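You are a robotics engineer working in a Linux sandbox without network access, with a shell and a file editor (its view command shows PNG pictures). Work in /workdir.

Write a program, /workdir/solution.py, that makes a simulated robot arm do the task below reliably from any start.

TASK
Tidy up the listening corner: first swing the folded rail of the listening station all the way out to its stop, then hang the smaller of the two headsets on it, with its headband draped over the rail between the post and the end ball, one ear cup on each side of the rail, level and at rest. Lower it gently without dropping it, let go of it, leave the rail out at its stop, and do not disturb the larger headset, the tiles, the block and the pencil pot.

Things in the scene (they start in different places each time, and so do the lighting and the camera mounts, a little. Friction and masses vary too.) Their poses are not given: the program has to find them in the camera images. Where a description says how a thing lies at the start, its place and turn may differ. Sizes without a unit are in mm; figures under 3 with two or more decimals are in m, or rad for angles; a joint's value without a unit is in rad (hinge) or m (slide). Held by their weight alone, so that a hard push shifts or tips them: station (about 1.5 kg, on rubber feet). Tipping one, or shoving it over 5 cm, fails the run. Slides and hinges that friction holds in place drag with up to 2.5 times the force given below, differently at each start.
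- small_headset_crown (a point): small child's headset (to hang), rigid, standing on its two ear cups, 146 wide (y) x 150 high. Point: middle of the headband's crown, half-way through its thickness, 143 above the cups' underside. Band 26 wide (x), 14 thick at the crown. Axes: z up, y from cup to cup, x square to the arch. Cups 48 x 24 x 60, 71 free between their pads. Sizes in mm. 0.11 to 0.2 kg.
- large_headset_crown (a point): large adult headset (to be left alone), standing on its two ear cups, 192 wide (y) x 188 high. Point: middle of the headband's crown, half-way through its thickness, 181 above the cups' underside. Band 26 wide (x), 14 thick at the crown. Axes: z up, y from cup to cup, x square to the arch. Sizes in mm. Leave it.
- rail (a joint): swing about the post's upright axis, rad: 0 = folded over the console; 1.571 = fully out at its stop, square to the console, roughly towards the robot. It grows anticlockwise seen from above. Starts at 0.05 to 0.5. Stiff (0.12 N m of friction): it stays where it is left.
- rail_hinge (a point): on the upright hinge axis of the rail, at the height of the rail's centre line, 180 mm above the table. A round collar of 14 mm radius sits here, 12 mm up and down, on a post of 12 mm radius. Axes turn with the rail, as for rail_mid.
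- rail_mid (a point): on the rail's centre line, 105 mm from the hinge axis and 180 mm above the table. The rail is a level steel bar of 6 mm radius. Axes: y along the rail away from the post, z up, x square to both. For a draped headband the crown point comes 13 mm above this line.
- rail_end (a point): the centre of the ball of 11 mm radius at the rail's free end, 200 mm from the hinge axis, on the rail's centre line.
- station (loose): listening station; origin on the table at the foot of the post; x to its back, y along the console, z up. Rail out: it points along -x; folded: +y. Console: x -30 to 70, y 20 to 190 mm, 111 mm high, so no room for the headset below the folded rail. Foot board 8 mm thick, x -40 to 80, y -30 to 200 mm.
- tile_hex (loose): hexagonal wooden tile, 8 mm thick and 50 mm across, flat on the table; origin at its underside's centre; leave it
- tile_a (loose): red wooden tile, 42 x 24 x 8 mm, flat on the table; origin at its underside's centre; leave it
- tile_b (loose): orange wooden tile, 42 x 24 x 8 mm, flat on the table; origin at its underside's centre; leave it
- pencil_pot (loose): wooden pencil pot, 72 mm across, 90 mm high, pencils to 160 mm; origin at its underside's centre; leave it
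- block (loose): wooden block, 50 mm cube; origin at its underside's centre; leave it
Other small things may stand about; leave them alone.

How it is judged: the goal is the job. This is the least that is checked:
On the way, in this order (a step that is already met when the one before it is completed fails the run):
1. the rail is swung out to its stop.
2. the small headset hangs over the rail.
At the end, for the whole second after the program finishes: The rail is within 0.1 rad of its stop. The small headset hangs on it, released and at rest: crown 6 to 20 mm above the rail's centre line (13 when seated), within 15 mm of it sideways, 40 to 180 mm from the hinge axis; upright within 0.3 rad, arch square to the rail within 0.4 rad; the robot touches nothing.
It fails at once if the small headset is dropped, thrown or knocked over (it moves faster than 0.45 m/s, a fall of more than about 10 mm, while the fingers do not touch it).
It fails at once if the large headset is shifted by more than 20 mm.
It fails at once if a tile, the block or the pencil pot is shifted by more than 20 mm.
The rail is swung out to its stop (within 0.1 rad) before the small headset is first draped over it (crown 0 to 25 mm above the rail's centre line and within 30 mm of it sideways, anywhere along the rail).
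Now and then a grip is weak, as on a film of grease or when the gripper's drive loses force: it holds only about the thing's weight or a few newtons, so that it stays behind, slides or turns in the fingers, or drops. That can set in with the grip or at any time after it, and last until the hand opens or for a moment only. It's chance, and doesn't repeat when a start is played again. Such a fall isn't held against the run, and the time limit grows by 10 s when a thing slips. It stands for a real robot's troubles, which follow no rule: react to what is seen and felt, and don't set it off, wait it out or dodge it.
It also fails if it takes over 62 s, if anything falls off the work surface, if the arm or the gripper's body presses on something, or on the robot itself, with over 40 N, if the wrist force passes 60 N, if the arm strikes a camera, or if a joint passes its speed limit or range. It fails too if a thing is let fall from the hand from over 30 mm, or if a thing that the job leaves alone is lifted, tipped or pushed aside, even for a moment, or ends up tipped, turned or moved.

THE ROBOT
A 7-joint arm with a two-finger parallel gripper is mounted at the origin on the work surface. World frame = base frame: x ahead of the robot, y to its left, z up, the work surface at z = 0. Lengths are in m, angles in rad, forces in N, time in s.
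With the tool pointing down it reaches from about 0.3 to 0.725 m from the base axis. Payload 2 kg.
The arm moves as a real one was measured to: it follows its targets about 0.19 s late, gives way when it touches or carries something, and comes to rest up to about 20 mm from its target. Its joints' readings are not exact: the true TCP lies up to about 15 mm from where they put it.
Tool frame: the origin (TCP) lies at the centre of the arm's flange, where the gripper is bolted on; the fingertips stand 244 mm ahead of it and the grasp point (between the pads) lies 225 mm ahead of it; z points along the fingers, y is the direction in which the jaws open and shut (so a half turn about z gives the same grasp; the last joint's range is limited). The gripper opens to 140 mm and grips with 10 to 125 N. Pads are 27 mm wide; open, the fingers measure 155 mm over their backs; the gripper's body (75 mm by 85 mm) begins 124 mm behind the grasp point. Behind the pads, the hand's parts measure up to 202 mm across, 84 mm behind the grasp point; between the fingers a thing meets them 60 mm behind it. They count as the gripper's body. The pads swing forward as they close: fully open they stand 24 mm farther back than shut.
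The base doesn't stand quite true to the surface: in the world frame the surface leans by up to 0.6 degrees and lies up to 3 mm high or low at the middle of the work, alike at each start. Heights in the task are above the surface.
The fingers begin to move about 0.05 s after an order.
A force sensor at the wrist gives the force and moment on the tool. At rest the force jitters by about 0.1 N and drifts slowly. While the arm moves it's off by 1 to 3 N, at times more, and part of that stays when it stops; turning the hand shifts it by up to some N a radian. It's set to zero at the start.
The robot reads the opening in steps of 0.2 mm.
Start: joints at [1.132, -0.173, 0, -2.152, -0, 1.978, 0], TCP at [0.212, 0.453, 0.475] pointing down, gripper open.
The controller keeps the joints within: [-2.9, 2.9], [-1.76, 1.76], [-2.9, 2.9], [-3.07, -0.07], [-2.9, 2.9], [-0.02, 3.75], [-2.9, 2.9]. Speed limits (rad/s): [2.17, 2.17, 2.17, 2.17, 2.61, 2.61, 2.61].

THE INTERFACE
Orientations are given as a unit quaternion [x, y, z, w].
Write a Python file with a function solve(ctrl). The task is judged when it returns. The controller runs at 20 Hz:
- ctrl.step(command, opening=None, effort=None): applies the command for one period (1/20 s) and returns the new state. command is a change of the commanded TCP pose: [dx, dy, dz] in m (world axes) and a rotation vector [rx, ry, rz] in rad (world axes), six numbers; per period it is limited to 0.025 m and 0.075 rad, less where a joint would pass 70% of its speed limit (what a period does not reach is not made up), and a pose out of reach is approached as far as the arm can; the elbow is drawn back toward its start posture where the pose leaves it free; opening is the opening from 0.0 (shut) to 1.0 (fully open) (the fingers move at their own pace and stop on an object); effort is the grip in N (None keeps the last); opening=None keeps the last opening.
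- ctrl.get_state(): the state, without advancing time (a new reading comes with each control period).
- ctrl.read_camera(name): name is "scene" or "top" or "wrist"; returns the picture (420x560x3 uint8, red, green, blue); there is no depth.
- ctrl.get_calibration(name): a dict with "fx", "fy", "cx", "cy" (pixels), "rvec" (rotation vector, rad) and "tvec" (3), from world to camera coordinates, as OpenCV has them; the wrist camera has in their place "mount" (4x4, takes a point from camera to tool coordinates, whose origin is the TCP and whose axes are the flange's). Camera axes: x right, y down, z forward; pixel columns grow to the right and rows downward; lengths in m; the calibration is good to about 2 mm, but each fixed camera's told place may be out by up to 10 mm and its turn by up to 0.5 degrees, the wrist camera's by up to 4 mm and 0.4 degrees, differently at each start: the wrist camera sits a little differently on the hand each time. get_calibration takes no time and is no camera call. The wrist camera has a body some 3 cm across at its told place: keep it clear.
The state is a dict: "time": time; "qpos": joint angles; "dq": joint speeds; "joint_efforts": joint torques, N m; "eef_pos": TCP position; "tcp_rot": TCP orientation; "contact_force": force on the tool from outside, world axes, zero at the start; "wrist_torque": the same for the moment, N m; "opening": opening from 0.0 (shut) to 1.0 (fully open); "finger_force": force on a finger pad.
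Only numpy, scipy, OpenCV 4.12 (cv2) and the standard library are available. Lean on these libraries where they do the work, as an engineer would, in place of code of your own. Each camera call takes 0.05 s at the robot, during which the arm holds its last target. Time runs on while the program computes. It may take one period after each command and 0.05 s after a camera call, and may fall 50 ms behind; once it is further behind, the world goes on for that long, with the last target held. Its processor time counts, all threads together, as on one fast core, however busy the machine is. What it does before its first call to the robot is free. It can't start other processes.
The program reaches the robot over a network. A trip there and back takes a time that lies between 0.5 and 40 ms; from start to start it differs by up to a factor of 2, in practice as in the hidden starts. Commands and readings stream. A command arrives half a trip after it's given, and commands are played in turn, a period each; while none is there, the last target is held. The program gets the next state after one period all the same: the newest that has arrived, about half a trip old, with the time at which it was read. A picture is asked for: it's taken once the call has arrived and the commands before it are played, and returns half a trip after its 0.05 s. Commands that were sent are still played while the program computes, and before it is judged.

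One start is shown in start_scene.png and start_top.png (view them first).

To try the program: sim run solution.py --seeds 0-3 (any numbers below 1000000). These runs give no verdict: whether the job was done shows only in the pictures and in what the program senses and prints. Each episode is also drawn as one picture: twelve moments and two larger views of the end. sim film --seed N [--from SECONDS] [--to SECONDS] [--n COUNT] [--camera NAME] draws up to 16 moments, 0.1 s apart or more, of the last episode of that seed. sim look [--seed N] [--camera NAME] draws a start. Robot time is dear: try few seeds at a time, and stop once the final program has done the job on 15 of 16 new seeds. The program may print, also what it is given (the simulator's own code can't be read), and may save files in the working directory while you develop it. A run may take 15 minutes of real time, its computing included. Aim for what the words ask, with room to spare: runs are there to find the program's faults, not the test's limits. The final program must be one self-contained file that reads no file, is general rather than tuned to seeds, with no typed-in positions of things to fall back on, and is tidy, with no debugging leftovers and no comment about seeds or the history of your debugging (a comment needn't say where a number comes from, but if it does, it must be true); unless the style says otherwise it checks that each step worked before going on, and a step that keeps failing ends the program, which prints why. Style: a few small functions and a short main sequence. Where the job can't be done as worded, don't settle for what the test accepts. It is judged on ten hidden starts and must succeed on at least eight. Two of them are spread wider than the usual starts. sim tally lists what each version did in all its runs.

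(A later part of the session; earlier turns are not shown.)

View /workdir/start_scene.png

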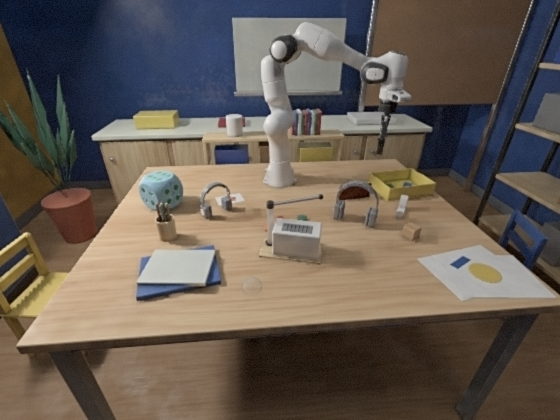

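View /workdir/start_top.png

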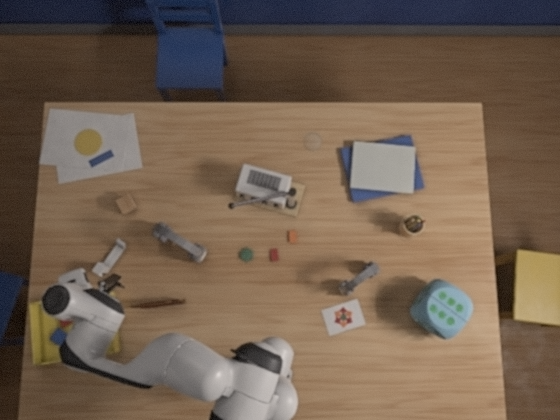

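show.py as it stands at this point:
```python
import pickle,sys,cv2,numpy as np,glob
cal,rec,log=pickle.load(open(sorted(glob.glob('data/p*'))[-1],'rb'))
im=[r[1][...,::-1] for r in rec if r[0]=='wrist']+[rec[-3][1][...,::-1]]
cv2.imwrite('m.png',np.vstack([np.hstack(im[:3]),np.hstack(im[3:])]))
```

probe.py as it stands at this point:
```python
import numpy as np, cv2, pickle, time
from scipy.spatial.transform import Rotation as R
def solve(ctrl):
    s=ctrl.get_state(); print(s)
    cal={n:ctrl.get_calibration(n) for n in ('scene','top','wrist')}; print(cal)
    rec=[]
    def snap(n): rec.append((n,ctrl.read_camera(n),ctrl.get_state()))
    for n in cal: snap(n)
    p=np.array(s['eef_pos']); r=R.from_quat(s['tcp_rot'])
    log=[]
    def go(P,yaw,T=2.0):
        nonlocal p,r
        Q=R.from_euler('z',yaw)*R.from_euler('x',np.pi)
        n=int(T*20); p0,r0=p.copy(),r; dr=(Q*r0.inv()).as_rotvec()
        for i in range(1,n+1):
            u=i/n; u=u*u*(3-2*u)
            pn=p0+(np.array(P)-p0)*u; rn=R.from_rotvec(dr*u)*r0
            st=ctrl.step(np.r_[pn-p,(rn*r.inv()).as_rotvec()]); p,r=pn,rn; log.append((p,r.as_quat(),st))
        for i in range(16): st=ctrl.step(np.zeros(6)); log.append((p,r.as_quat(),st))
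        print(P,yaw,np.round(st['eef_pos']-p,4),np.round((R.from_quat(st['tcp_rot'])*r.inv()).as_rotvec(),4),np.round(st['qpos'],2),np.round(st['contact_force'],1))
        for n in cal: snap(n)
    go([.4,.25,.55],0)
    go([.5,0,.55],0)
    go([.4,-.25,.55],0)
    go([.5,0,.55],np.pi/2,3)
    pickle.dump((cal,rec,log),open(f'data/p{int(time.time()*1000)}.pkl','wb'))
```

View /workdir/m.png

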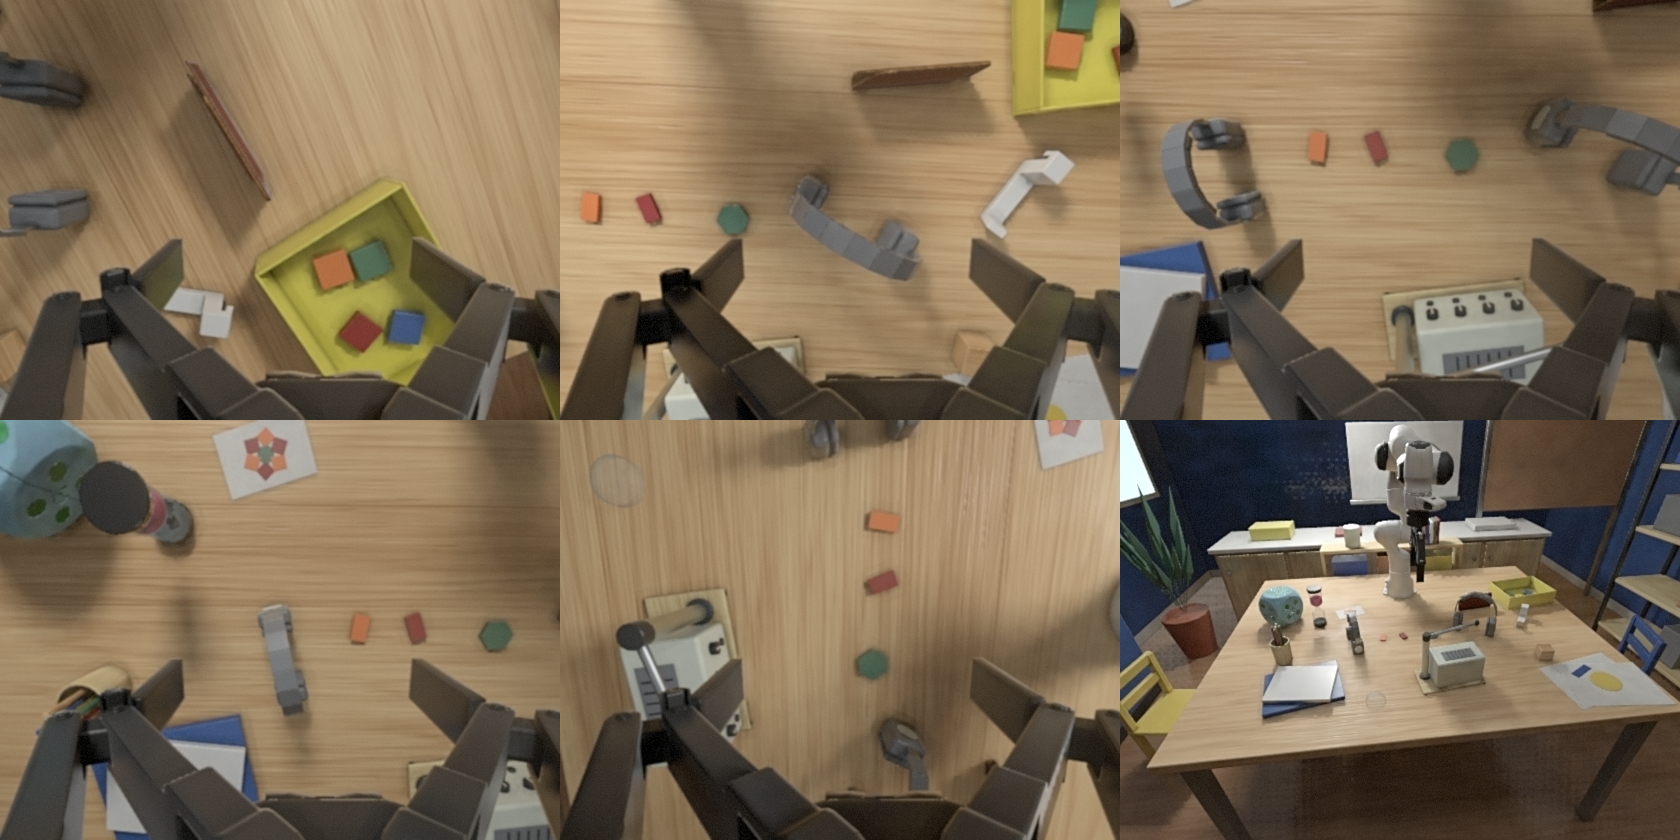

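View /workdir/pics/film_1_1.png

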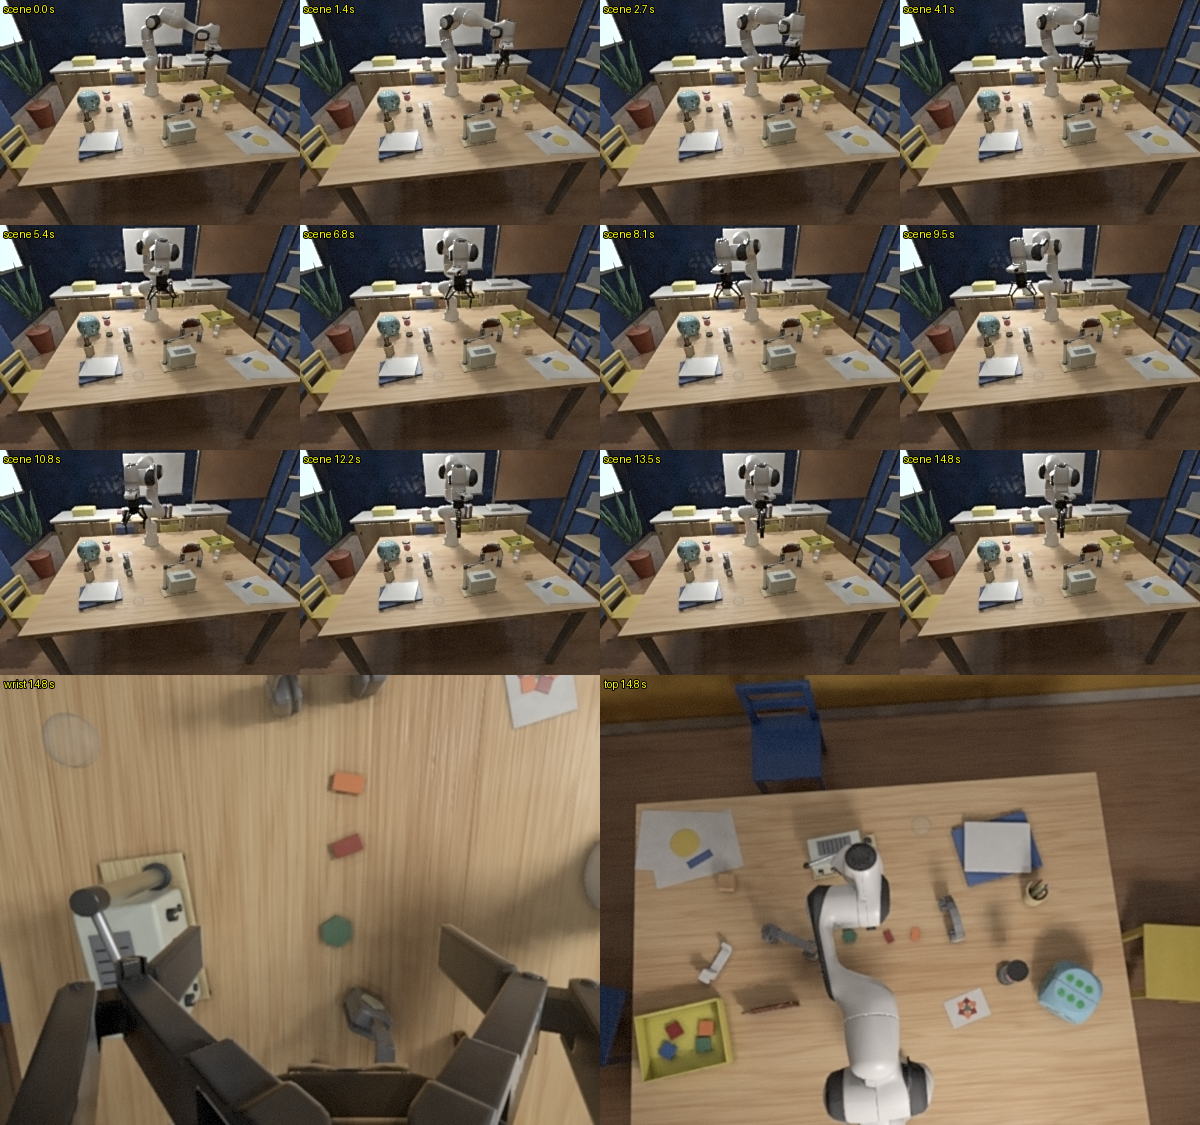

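```bash
cd /workdir; cat > show.py <<'E'
import pickle,sys,cv2,numpy as np,glob
cal,rec,log=pickle.load(open(sorted(glob.glob('data/p*'))[-1],'rb'))
def z(i,x,y,w,h): return cv2.resize(rec[i][1][y:y+h,x:x+w,::-1],(800,600),interpolation=cv2.INTER_CUBIC)
im=[z(0,170,150,240,180),z(1,140,110,240,180),z(8,0,90,200,150),z(14,0,140,240,180)]
cv2.imwrite('m.png',np.vstack([np.hstack(im[:2]),np.hstack(im[2:])]))
for n in ('top','scene'):
    R=cv2.Rodrigues(cal[n]['rvec'])[0]; print(-R.T@cal[n]['tvec'])
c=cal['top'];R=cv2.Rodrigues(c['rvec'])[0];o=-R.T@c['tvec']
for u,v,h in [(255,158,.18),(197,180,.18),(335,232,.14),(180,250,.18),(30,120,0),(520,420,0),(395,281,.15),(415,207,.1),(160,315,.05)]:
    d=R.T@[(u-c['cx'])/c['fx'],(v-c['cy'])/c['fy'],1]; print(u,v,o+d*(h-o[2])/d[2])
for p,q,s in log[30:70]: print(s['time'],np.round(s['eef_pos']-p,4),np.round(s['contact_force'],2))
E
python3 show.py
```

View /workdir/m.png

```text
[ 0.14905833 -0.0584546   1.89226376]
[ 1.50910858 -0.17448038  0.7372915 ]
255 158 [0.69252714 0.01815704 0.18      ]
197 180 [0.63398123 0.20731147 0.18      ]
335 232 [ 0.4395393  -0.21909136  0.14      ]
180 250 [0.41321552 0.26961361 0.18      ]
30 120 [0.95643831 0.82950044 0.        ]
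520 420 [-0.19211981 -0.76680845  0.        ]
395 281 [ 0.26959899 -0.38986089  0.15      ]
415 207 [ 0.50909835 -0.49251495  0.1       ]
160 315 [0.22430142 0.36754971 0.05      ]
1.7917 [-0.0221  0.029  -0.0182] [-2.25  0.49  0.16]
1.8417 [-0.0211  0.0271 -0.0178] [-1.24  0.05  0.92]
1.8917 [-0.0198  0.0251 -0.0172] [-1.44 -0.43  0.66]
1.9417 [-0.0184  0.023  -0.0164] [-0.28  0.59 -0.13]
1.9917 [-0.0169  0.0207 -0.0155] [-1.48 -0.09  0.14]
2.0417 [-0.0153  0.0182 -0.0144] [-1.79  0.04  0.21]
2.0917 [-0.0136  0.0156 -0.0131] [-1.03 -0.17 -0.33]
2.1417 [-0.0118  0.0127 -0.0118] [-1.52  0.62 -0.21]
2.1917 [-0.0099  0.0097 -0.0104] [-0.89  0.28 -0.32]
2.2417 [-0.0077  0.0066 -0.0089] [-0.62  0.01  0.04]
2.2917 [-0.0057  0.0037 -0.0076] [-1.    0.09  0.47]
2.3417 [-0.0042  0.0015 -0.0066] [-1.59 -0.01  0.12]
2.3917 [-0.0031 -0.0001 -0.0058] [-1.28 -0.01  0.32]
2.4417 [-0.0024 -0.0011 -0.0054] [-1.83  0.12  0.19]
2.4917 [-0.0021 -0.0016 -0.0053] [-1.81  0.29 -0.03]
2.5417 [-0.0019 -0.0019 -0.0052] [-2.    0.34 -0.25]
2.5917 [-0.0019 -0.002  -0.0052] [-1.92  0.4  -0.27]
2.6417 [-0.0019 -0.002  -0.0052] [-1.87  0.4  -0.1 ]
2.6917 [-0.0019 -0.002  -0.0052] [-1.99  0.34 -0.28]
2.7417 [-0.002  -0.002  -0.0051] [-2.04  0.11 -0.31]
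2.7917 [-0.002  -0.0019 -0.0051] [-2.03  0.37 -0.3 ]
2.8417 [-0.0021 -0.0019 -0.005 ] [-2.04  0.47 -0.26]
2.8917 [-0.0021 -0.0019 -0.005 ] [-2.13  0.31 -0.12]
2.9417 [-0.0022 -0.0019 -0.0049] [-2.37  0.33 -0.22]
2.9917 [-0.0022 -0.0019 -0.0049] [-2.24  0.23 -0.23]
3.0417 [-0.0022 -0.0019 -0.0048] [-2.13  0.25 -0.27]
3.35 [-0.0024 -0.0015 -0.0047] [-2.09  0.05  0.02]
3.4 [-0.003  -0.0002 -0.0047] [-2.04  0.36  0.15]
3.45 [-0.0038  0.002  -0.0047] [-2.17  0.62 -0.05]
3.5 [-0.0049  0.0049 -0.0047] [-2.06  0.69 -0.25]
3.55 [-0.0062  0.0083 -0.0047] [-1.84  0.97 -0.28]
3.6 [-0.0076  0.0119 -0.0048] [-1.91  0.76 -0.58]
3.65 [-0.0089  0.0157 -0.0048] [-2.15  0.62 -0.5 ]
3.7 [-0.01    0.0195 -0.0048] [-2.16  0.45 -0.75]
3.75 [-0.0111  0.0233 -0.0049] [-1.37  0.85 -0.38]
3.8 [-0.0121  0.0271 -0.0049] [-1.73  0.82 -0.18]
3.85 [-0.0129  0.0306 -0.005 ] [-1.91  0.96 -0.34]
3.9 [-0.0136  0.034  -0.0051] [-2.72  0.89  0.09]
3.95 [-0.0139  0.0368 -0.0052] [-2.79  0.61 -0.9 ]
4.0 [-0.014   0.0391 -0.0054] [-2.38  1.04 -0.48]
```

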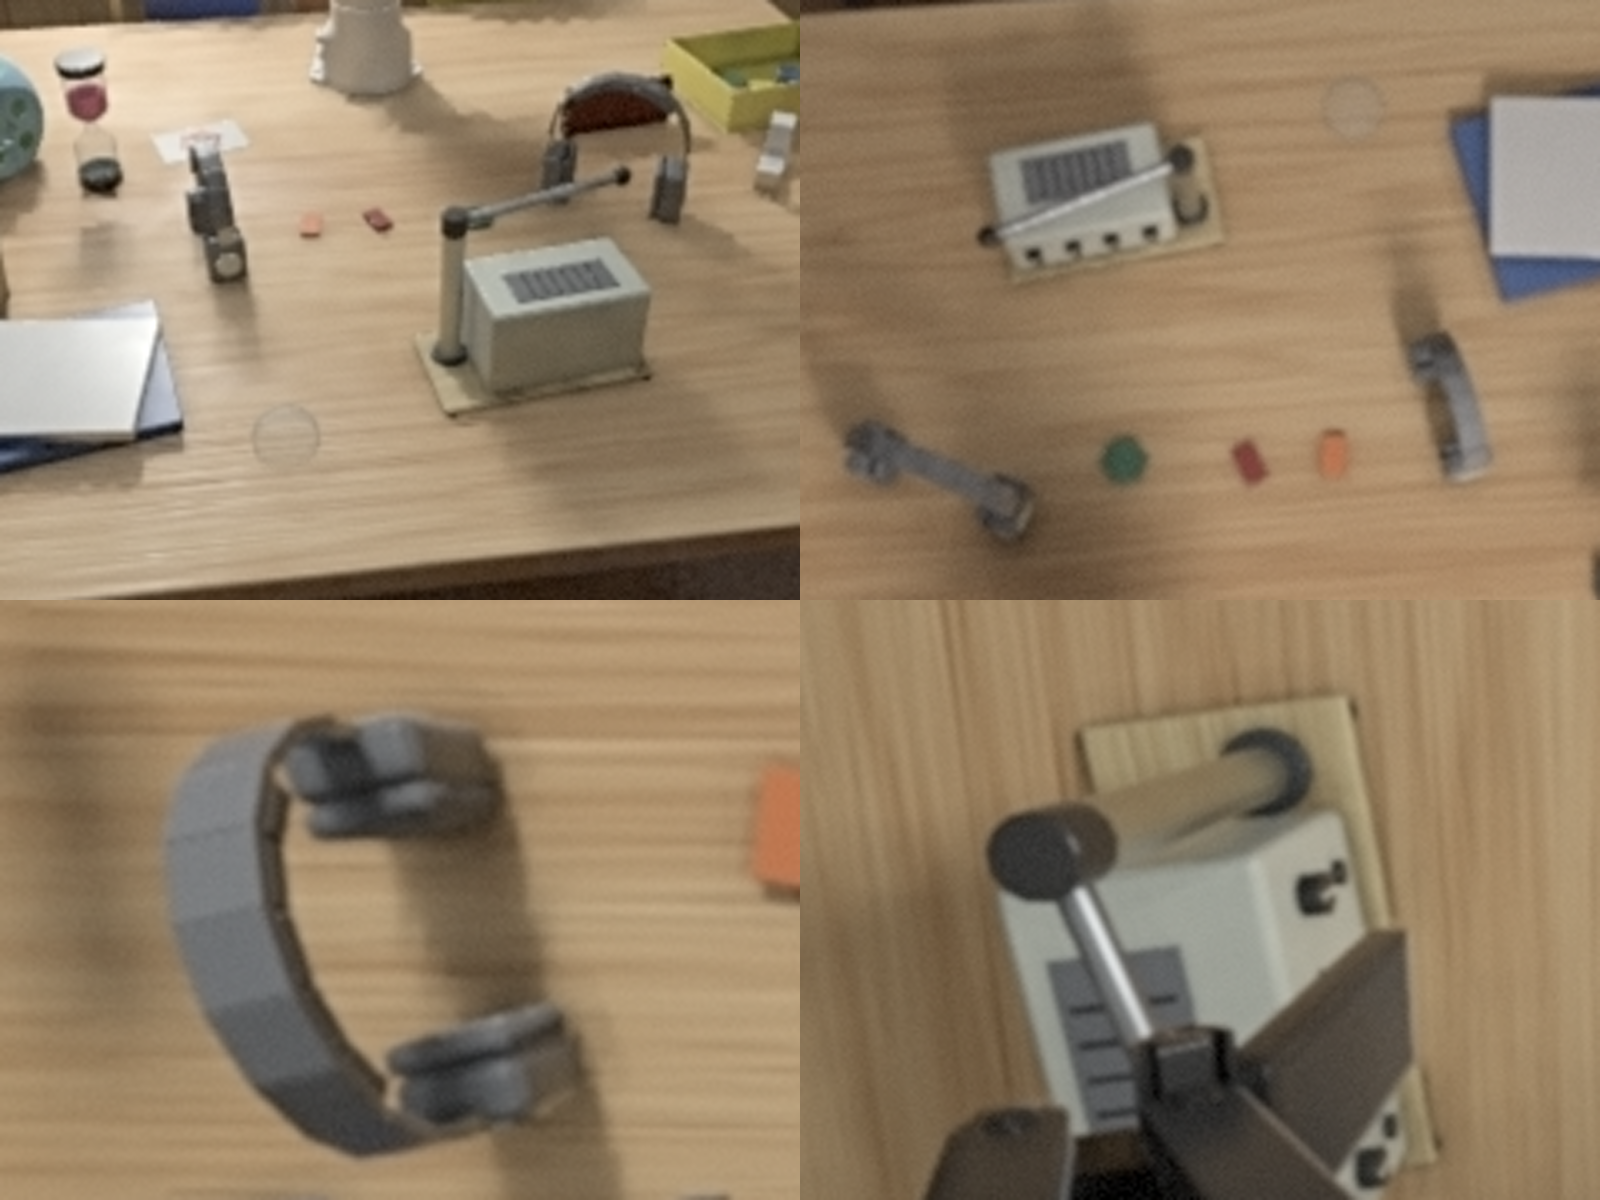

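```bash
cd /workdir; python3 - <<'E'
s=open('probe.py').read()
s=s.replace("def go(P,yaw,T=2.0):","def go(P,yaw,T=2.0,tilt=0,op=None):")
s=s.replace("R.from_euler('x',np.pi)\n","R.from_euler('y',tilt)*R.from_euler('x',np.pi)\n")
s=s.replace("st=ctrl.step(np.r_[pn-p,(rn*r.inv()).as_rotvec()])","st=ctrl.step(np.r_[pn-p,(rn*r.inv()).as_rotvec()],op)")
a=s.index("    go([.4,.25"); b=s.index("    pickle.dump")
s=s[:a]+'''    go([.68,.11,.53],0,2.5)
    go([.69,.11,.50],0,1,0,0)
    go([.69,.11,.50],1.57,1.5,0,0)
    go([.44,.05,.36],-1.4,3,-.8,1)
    go([.43,.06,.27],-1.4,1.5,-1.0,1)
    go([.44,0,.50],-1.4,1.5,-.3,1)
    go([.44,-.22,.46],-1.4,1.5,0,.5)
    go([.44,-.22,.46],.17,1.5,0,.5)
'''+s[b:]
open('probe2.py','w').write(s)
E
cat > grab.py <<'E'
import pickle,time
def solve(ctrl):
    cal={n:ctrl.get_calibration(n) for n in ('scene','top','wrist')}
    rec=[(n,ctrl.read_camera(n),ctrl.get_state()) for n in ('scene','top','top','scene')]
    pickle.dump((cal,rec),open(f'data/s{int(time.time()*1000)}.pkl','wb'))
E
sim run probe2.py --seeds 1; sim run grab.py --seeds 10-25 | grep -c ran
cat > show.py <<'E'
import pickle,sys,cv2,numpy as np,glob
cal,rec,log=pickle.load(open(sorted(glob.glob('data/p*'))[-1],'rb'))
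im=[r[1][...,::-1] for r in rec if r[0]=='wrist']
cv2.imwrite('m.png',np.vstack([np.hstack(im[i:i+3]) for i in (0,3,6)]))
im=[pickle.load(open(f,'rb'))[1][1][1][80:380,60:500,::-1] for f in sorted(glob.glob('data/s*'))]
cv2.imwrite('m2.png',np.vstack([np.hstack(im[i:i+4]) for i in (0,4,8,12)]))
E
python3 show.py
```

View /workdir/m.png

View /workdir/m2.png

```text
seed 1: ran (24.23 s, 0.2 s of it while the program computed)
  peaks (forces smoothed over 0.04 s; joint_speed as a share of its limit): {'wrist_N': 1.14, 'joint_speed': 0.7}
  printed:
    {'time': 0.0, 'qpos': array([ 1.13200168e+00, -1.70582760e-01,  1.68303898e-06, -2.15260462e+00,
            2.39705406e-06,  1.97841543e+00, -3.81435627e-06]), 'dq': array([-3.16996690e-03, -5.81230669e-05,  3.84096631e-03,  3.38105738e-03,
            2.11631797e-03,  2.80526862e-03,  1.74786466e-03]), 'joint_efforts': array([-1.28860203e-02, -2.64552638e+01, -1.69559308e-01,  2.41744048e+01,
            6.64592029e-01,  2.62001325e+00, -2.80286435e-02]), 'eef_pos': array([0.21252435, 0.45284779, 0.47326048]), 'tcp_rot': array([ 0.84404973,  0.53626188, -0.00152252,  0.00096618]), 'contact_force': array([0., 0., 0.]), 'wrist_torque': array([ 0.0022678 , -0.00518863,  0.00153511]), 'finger_force': 0.0, 'opening': 0.9999428571428571}
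    {'scene': {'fx': 301.82515363774155, 'fy': 301.82515363774155, 'cx': 276.69344277231187, 'cy': 207.73579755578763, 'rvec': array([ 1.69207449,  1.51290018, -0.83301646]), 'tvec': array([ 0.01680589, -0.20322301,  1.67626634])}, 'top': {'fx': 556.3854898867373, 'fy': 556.3854898867373, 'cx': 285.1335777974801, 'cy': 213.26623516302394, 'rvec': array([ 2.03040051, -2.19029551,  0.21246822]), 'tvec': array([-0.02498669,  0.53379656,  1.82228822])}, 'wrist': {'fx': 337.3139630497796, 'fy': 337.3139630497796, 'cx': 276.80643086352336, 'cy': 213.646483487852, 'mount': array([[-1.07583252e-04,  9.78606351e-01,  2.05741580e-01,
            -6.83166771e-02],
           [-9.99999721e-01, -2.57388550e-04,  7.01359676e-04,
             1.47920996e-02],
           [ 7.39310560e-04, -2.05741447e-01,  9.78606106e-01,
             2.05948308e-02],
           [ 0.00000000e+00,  0.00000000e+00,  0.00000000e+00,
             1.00000000e+00]])}}
    [0.68, 0.11, 0.53] 0 [-0.0018  0.0002 -0.0047] [ 0.012  -0.0123  0.0211] [ 0.35  0.44 -0.26 -1.23  0.12  1.67  0.08] [-1.8  0.1 -0.3]
    [0.69, 0.11, 0.5] 0 [-0.0017  0.0001 -0.0031] [0.0071 0.0136 0.0201] [ 0.25  0.48 -0.13 -1.23  0.07  1.69  0.11] [-1.8  0.1  0.4]
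    [0.69, 0.11, 0.5] 1.57 [-0.0016  0.0016 -0.0042] [ 0.0107  0.0155 -0.0345] [ 0.1   0.48  0.08 -1.23 -0.02  1.7  -1.36] [1.  0.7 0.2]
    [0.44, 0.05, 0.36] -1.4 [0.0193 0.0036 0.0019] [0.0023 0.0624 0.1481] [ 0.2  -0.14  0.01 -2.42 -0.94  2.09  2.01] [-2.6  2.4 -1. ]
    [0.43, 0.06, 0.27] -1.4 [0.0118 0.0022 0.0067] [0.0215 0.0926 0.1197] [ 0.19  0.02  0.07 -2.48 -1.16  2.03  2.3 ] [-2.8  2.8 -1.3]
    [0.44, 0, 0.5] -1.4 [0.0129 0.0041 0.0011] [ 0.0013 -0.0309  0.1231] [ 0.15 -0.36 -0.09 -2.29 -0.36  2.01  1.49] [-3.1  2.3 -0.5]
    [0.44, -0.22, 0.46] -1.4 [0.0083 0.0063 0.0036] [ 0.0033 -0.0533  0.1079] [-0.16 -0.2  -0.27 -2.21 -0.03  2.06  0.88] [-2.9  1.8 -0.4]
    [0.44, -0.22, 0.46] 0.17 [0.0089 0.0061 0.0026] [0.0421 0.0036 0.0913] [-0.23 -0.17 -0.21 -2.17  0.    1.98 -0.7 ] [-1.2 -0.4 -0. ]
seed 1 drawn, picture: /workdir/pics/film_2_1.png
1 run
16
```

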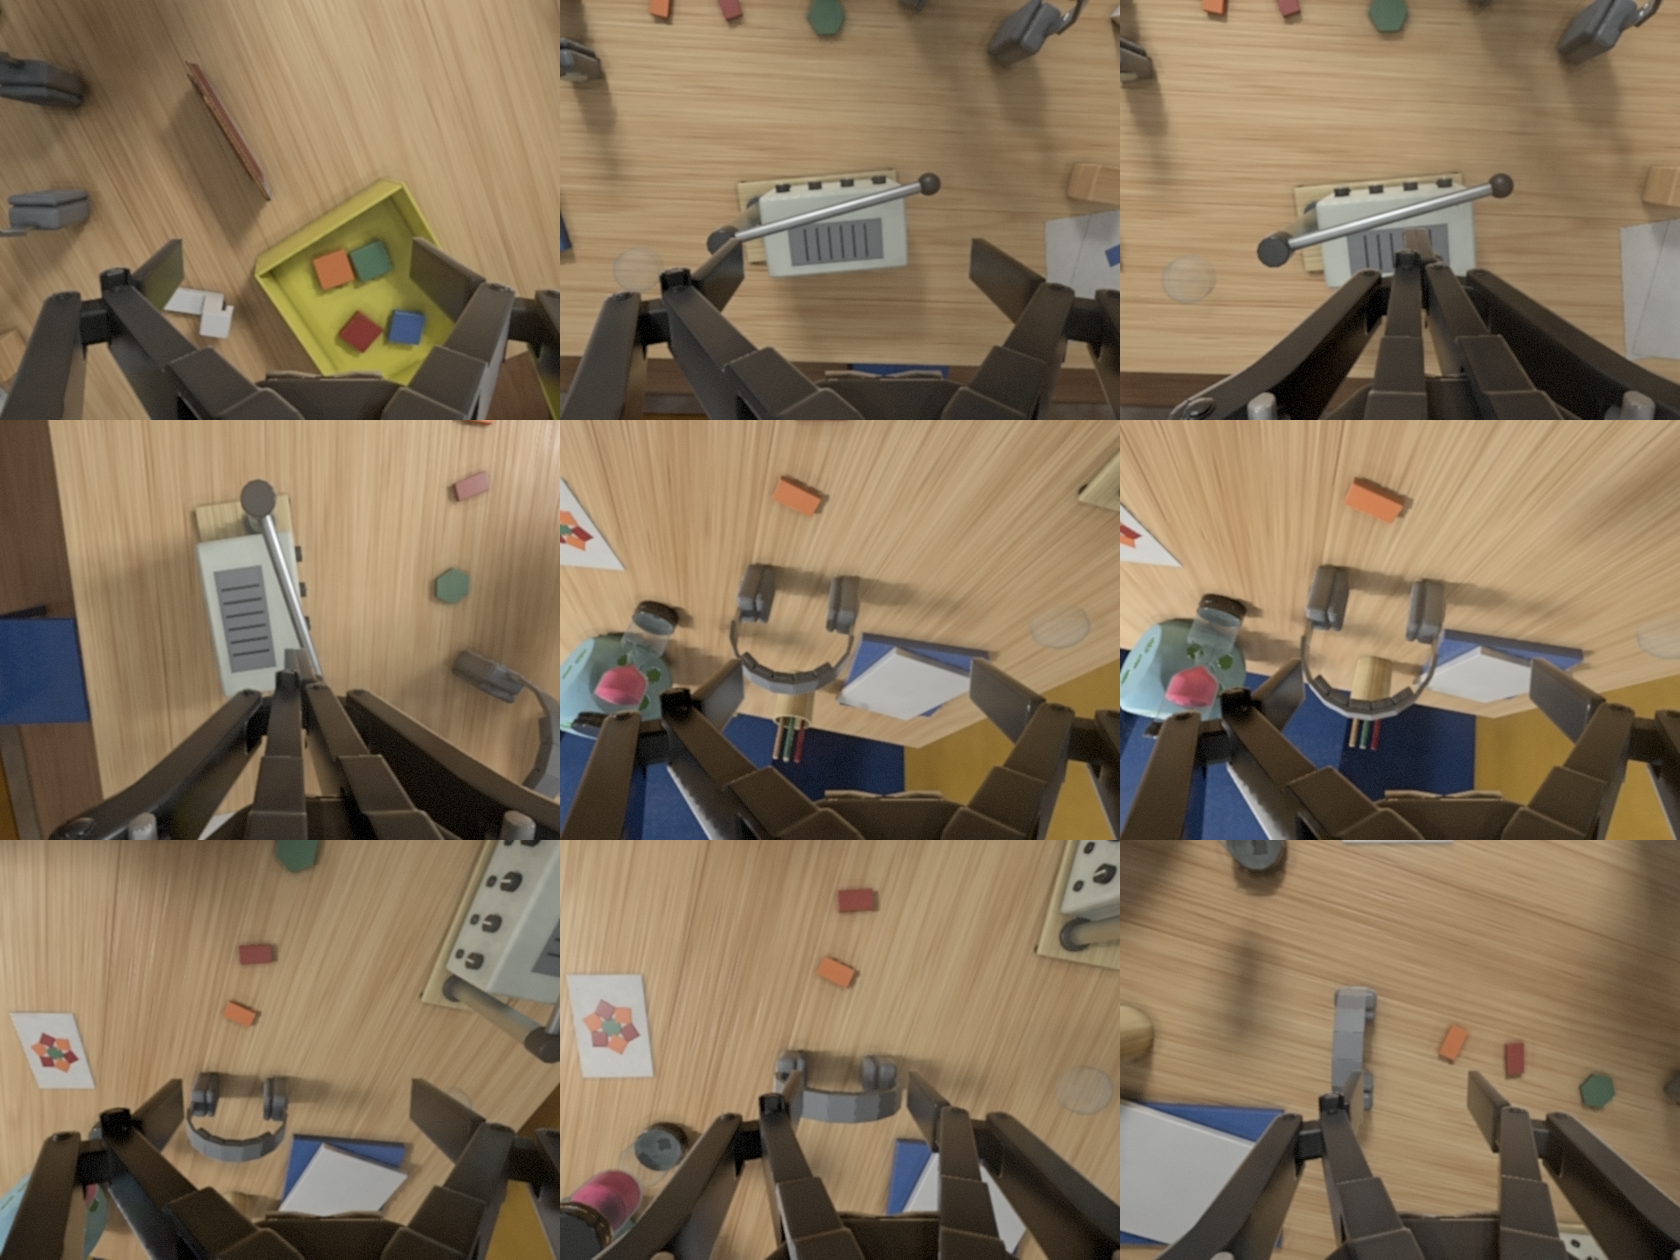

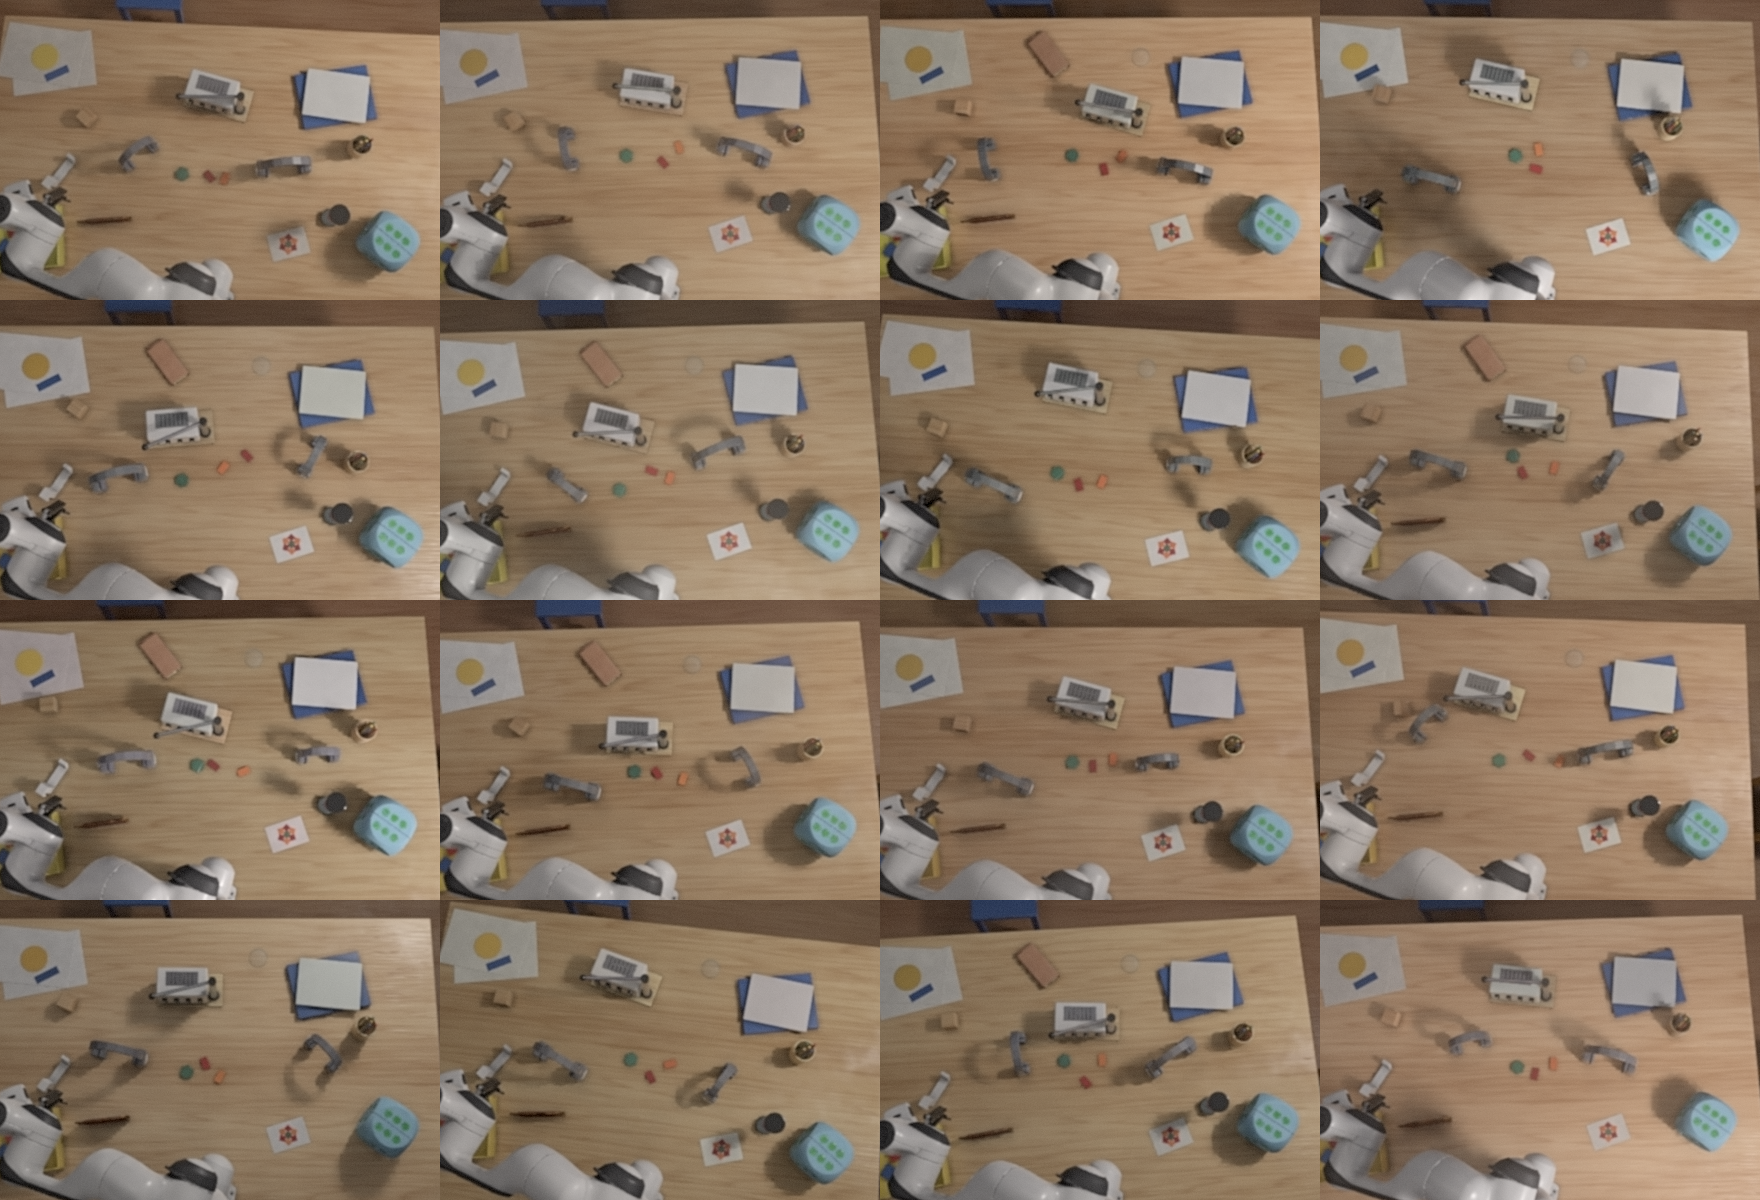

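```bash
cd /workdir; cat > show.py <<'E'
import pickle,sys,cv2,numpy as np,glob
cal,rec,log=pickle.load(open(sorted(glob.glob('data/p*'))[-1],'rb'))
w=[r[1][...,::-1] for r in rec if r[0]=='wrist']
def z(i,x,y,W,h): return cv2.resize(w[i][y:y+h,x:x+W],(800,800),interpolation=cv2.INTER_CUBIC)
cv2.imwrite('m.png',np.hstack([z(5,165,130,180,180),z(8,170,130,160,160)]))
def ch(im):
    f=cv2.GaussianBlur(im.astype(np.float32),(0,0),.7)+4
    c=np.log(f[...,2]/f[...,0]); m=np.median(c)
    return cv2.applyColorMap(np.clip((c-m+.8)*255,0,255).astype(np.uint8),cv2.COLORMAP_JET)
S=[pickle.load(open(f,'rb'))[1] for f in sorted(glob.glob('data/s*'))]
im=[ch(w[i]) for i in (2,3,7,8)]+[ch(S[i][1][1][...,::-1]) for i in (3,8,11)]+[ch(S[i][0][1][...,::-1]) for i in (3,8)]
cv2.imwrite('m2.png',np.vstack([np.hstack(im[i:i+3]) for i in (0,3,6)]))
E
python3 show.py
```

View /workdir/m.png

View /workdir/m2.png

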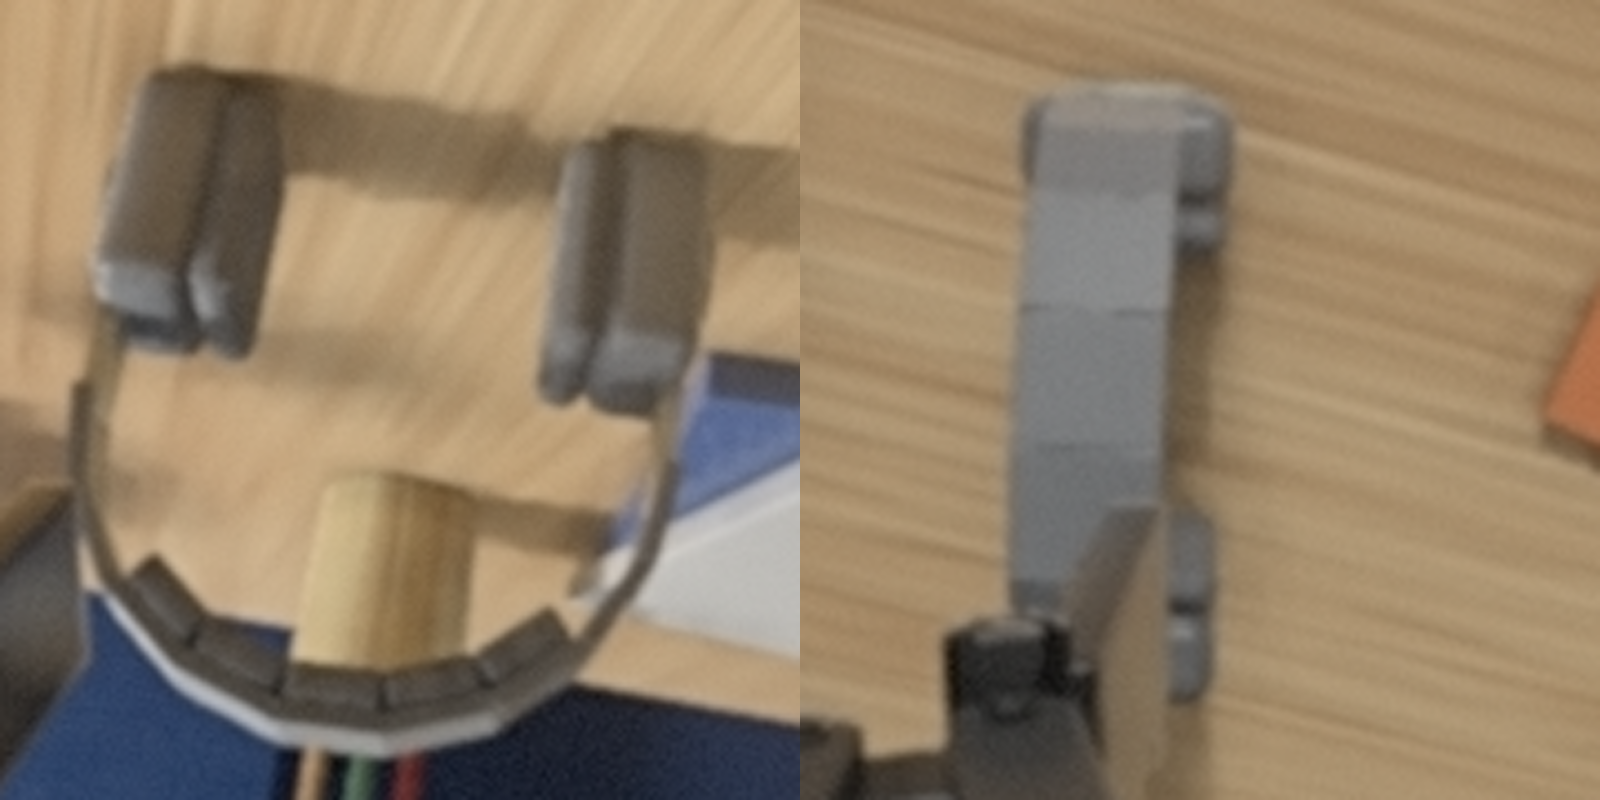

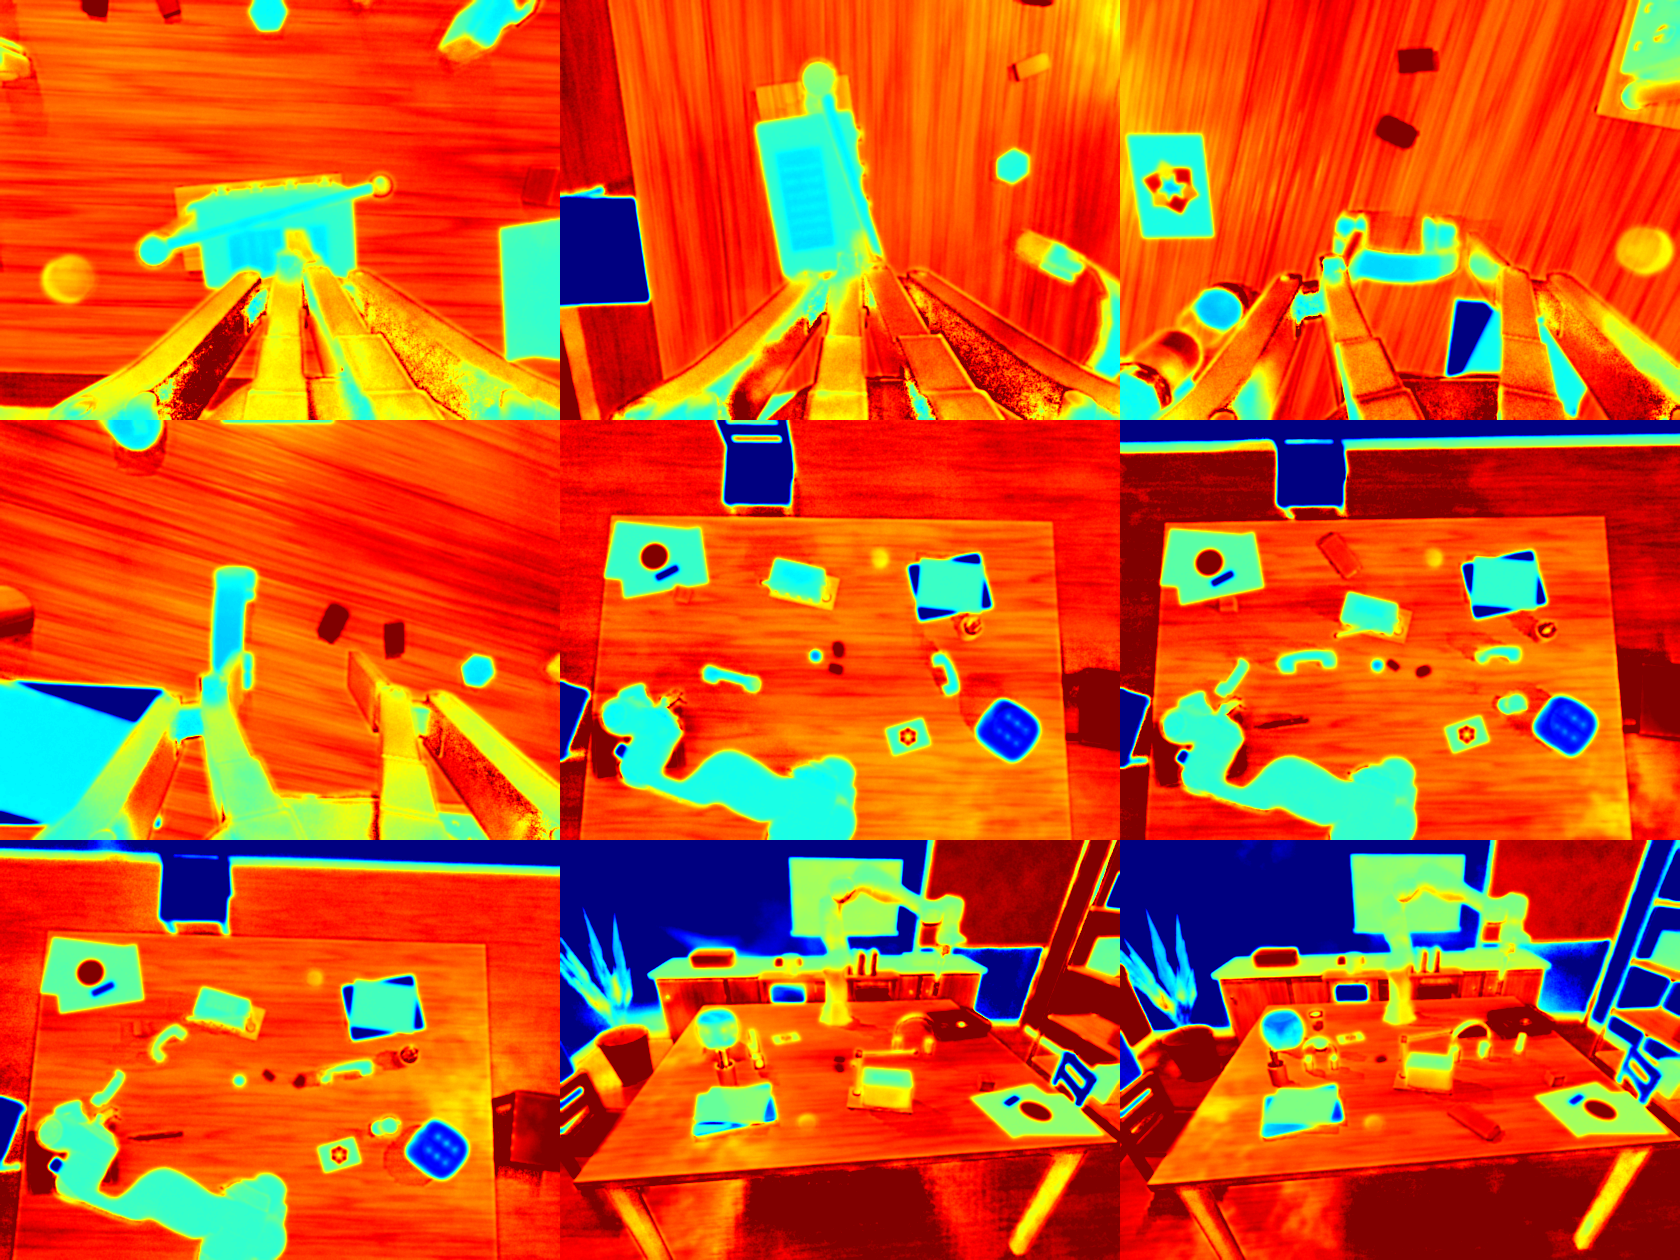

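```bash
cd /workdir; cat > meas.py <<'E'
import pickle,sys,cv2,numpy as np,glob
from scipy.spatial.transform import Rotation as R
cal,rec,log=pickle.load(open(sorted(glob.glob('data/p*'))[1],'rb'))
w=[r for r in rec if r[0]=='wrist']
def z(i,x,y,W,h,k=4): return cv2.resize(w[i][1][y:y+h,x:x+W,::-1],None,fx=k,fy=k,interpolation=cv2.INTER_CUBIC)
cv2.imwrite('m.png',np.hstack([z(1,140,120,250,250),z(3,170,50,170,250)]))
for i in (1,8):
    im=w[i][1].astype(float)
    print(np.median(im.reshape(-1,3),0))
for f in sorted(glob.glob('data/s*')):
    c,r=pickle.load(open(f,'rb')); im=r[1][1].astype(np.float32)+4
    l=np.log(im); a=l[...,0]-l[...,2]; b=l[...,1]-(l[...,0]+l[...,2])/2; L=l.mean(2)
    roi=np.s_[130:330,120:450]; ma,mb,mL=[np.median(x[roi]) for x in (a,b,L)]
    m=(a[roi]<ma-.4)&(a[roi]>ma-.7)
    print(np.round([ma,mb,mL,np.median(a[roi][m])-ma,np.median(b[roi][m])-mb,*np.percentile(L[roi][m]-mL,[10,50,90])],2))
E
python3 meas.py
```

View /workdir/m.png

```text
[138. 116.  89.]
[153. 127.  95.]
[ 0.44  0.03  4.81 -0.54 -0.03 -0.39  0.06  0.4 ]
[ 0.43  0.03  4.85 -0.59  0.01 -0.41 -0.06  0.26]
[ 0.46  0.02  4.86 -0.42 -0.02 -0.42  0.29  0.33]
[ 0.41  0.02  4.86 -0.56  0.02 -0.46 -0.15  0.32]
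[ 0.4   0.03  4.84 -0.58  0.02 -0.48 -0.14  0.28]
[ 0.39  0.03  4.86 -0.58  0.01 -0.35 -0.03  0.3 ]
[ 0.43  0.04  4.81 -0.44 -0.04 -0.41 -0.02  0.38]
[ 0.4   0.02  4.83 -0.59  0.02 -0.38 -0.08  0.18]
[ 0.39  0.04  4.82 -0.61  0.01 -0.46 -0.05  0.36]
[ 0.43  0.03  4.78 -0.54 -0.04 -0.39 -0.09  0.3 ]
[ 0.43  0.01  4.77 -0.61  0.03 -0.46  0.07  0.31]
[ 0.42  0.01  4.87 -0.61  0.04 -0.4   0.04  0.24]
[ 0.38  0.03  4.77 -0.6   0.03 -0.53 -0.12  0.12]
[ 0.42  0.05  4.76 -0.57 -0.06 -0.42 -0.    0.28]
[ 0.41  0.04  4.77 -0.57  0.   -0.51 -0.12  0.25]
[ 0.4   0.    4.92 -0.58  0.02 -0.42 -0.12  0.21]
```

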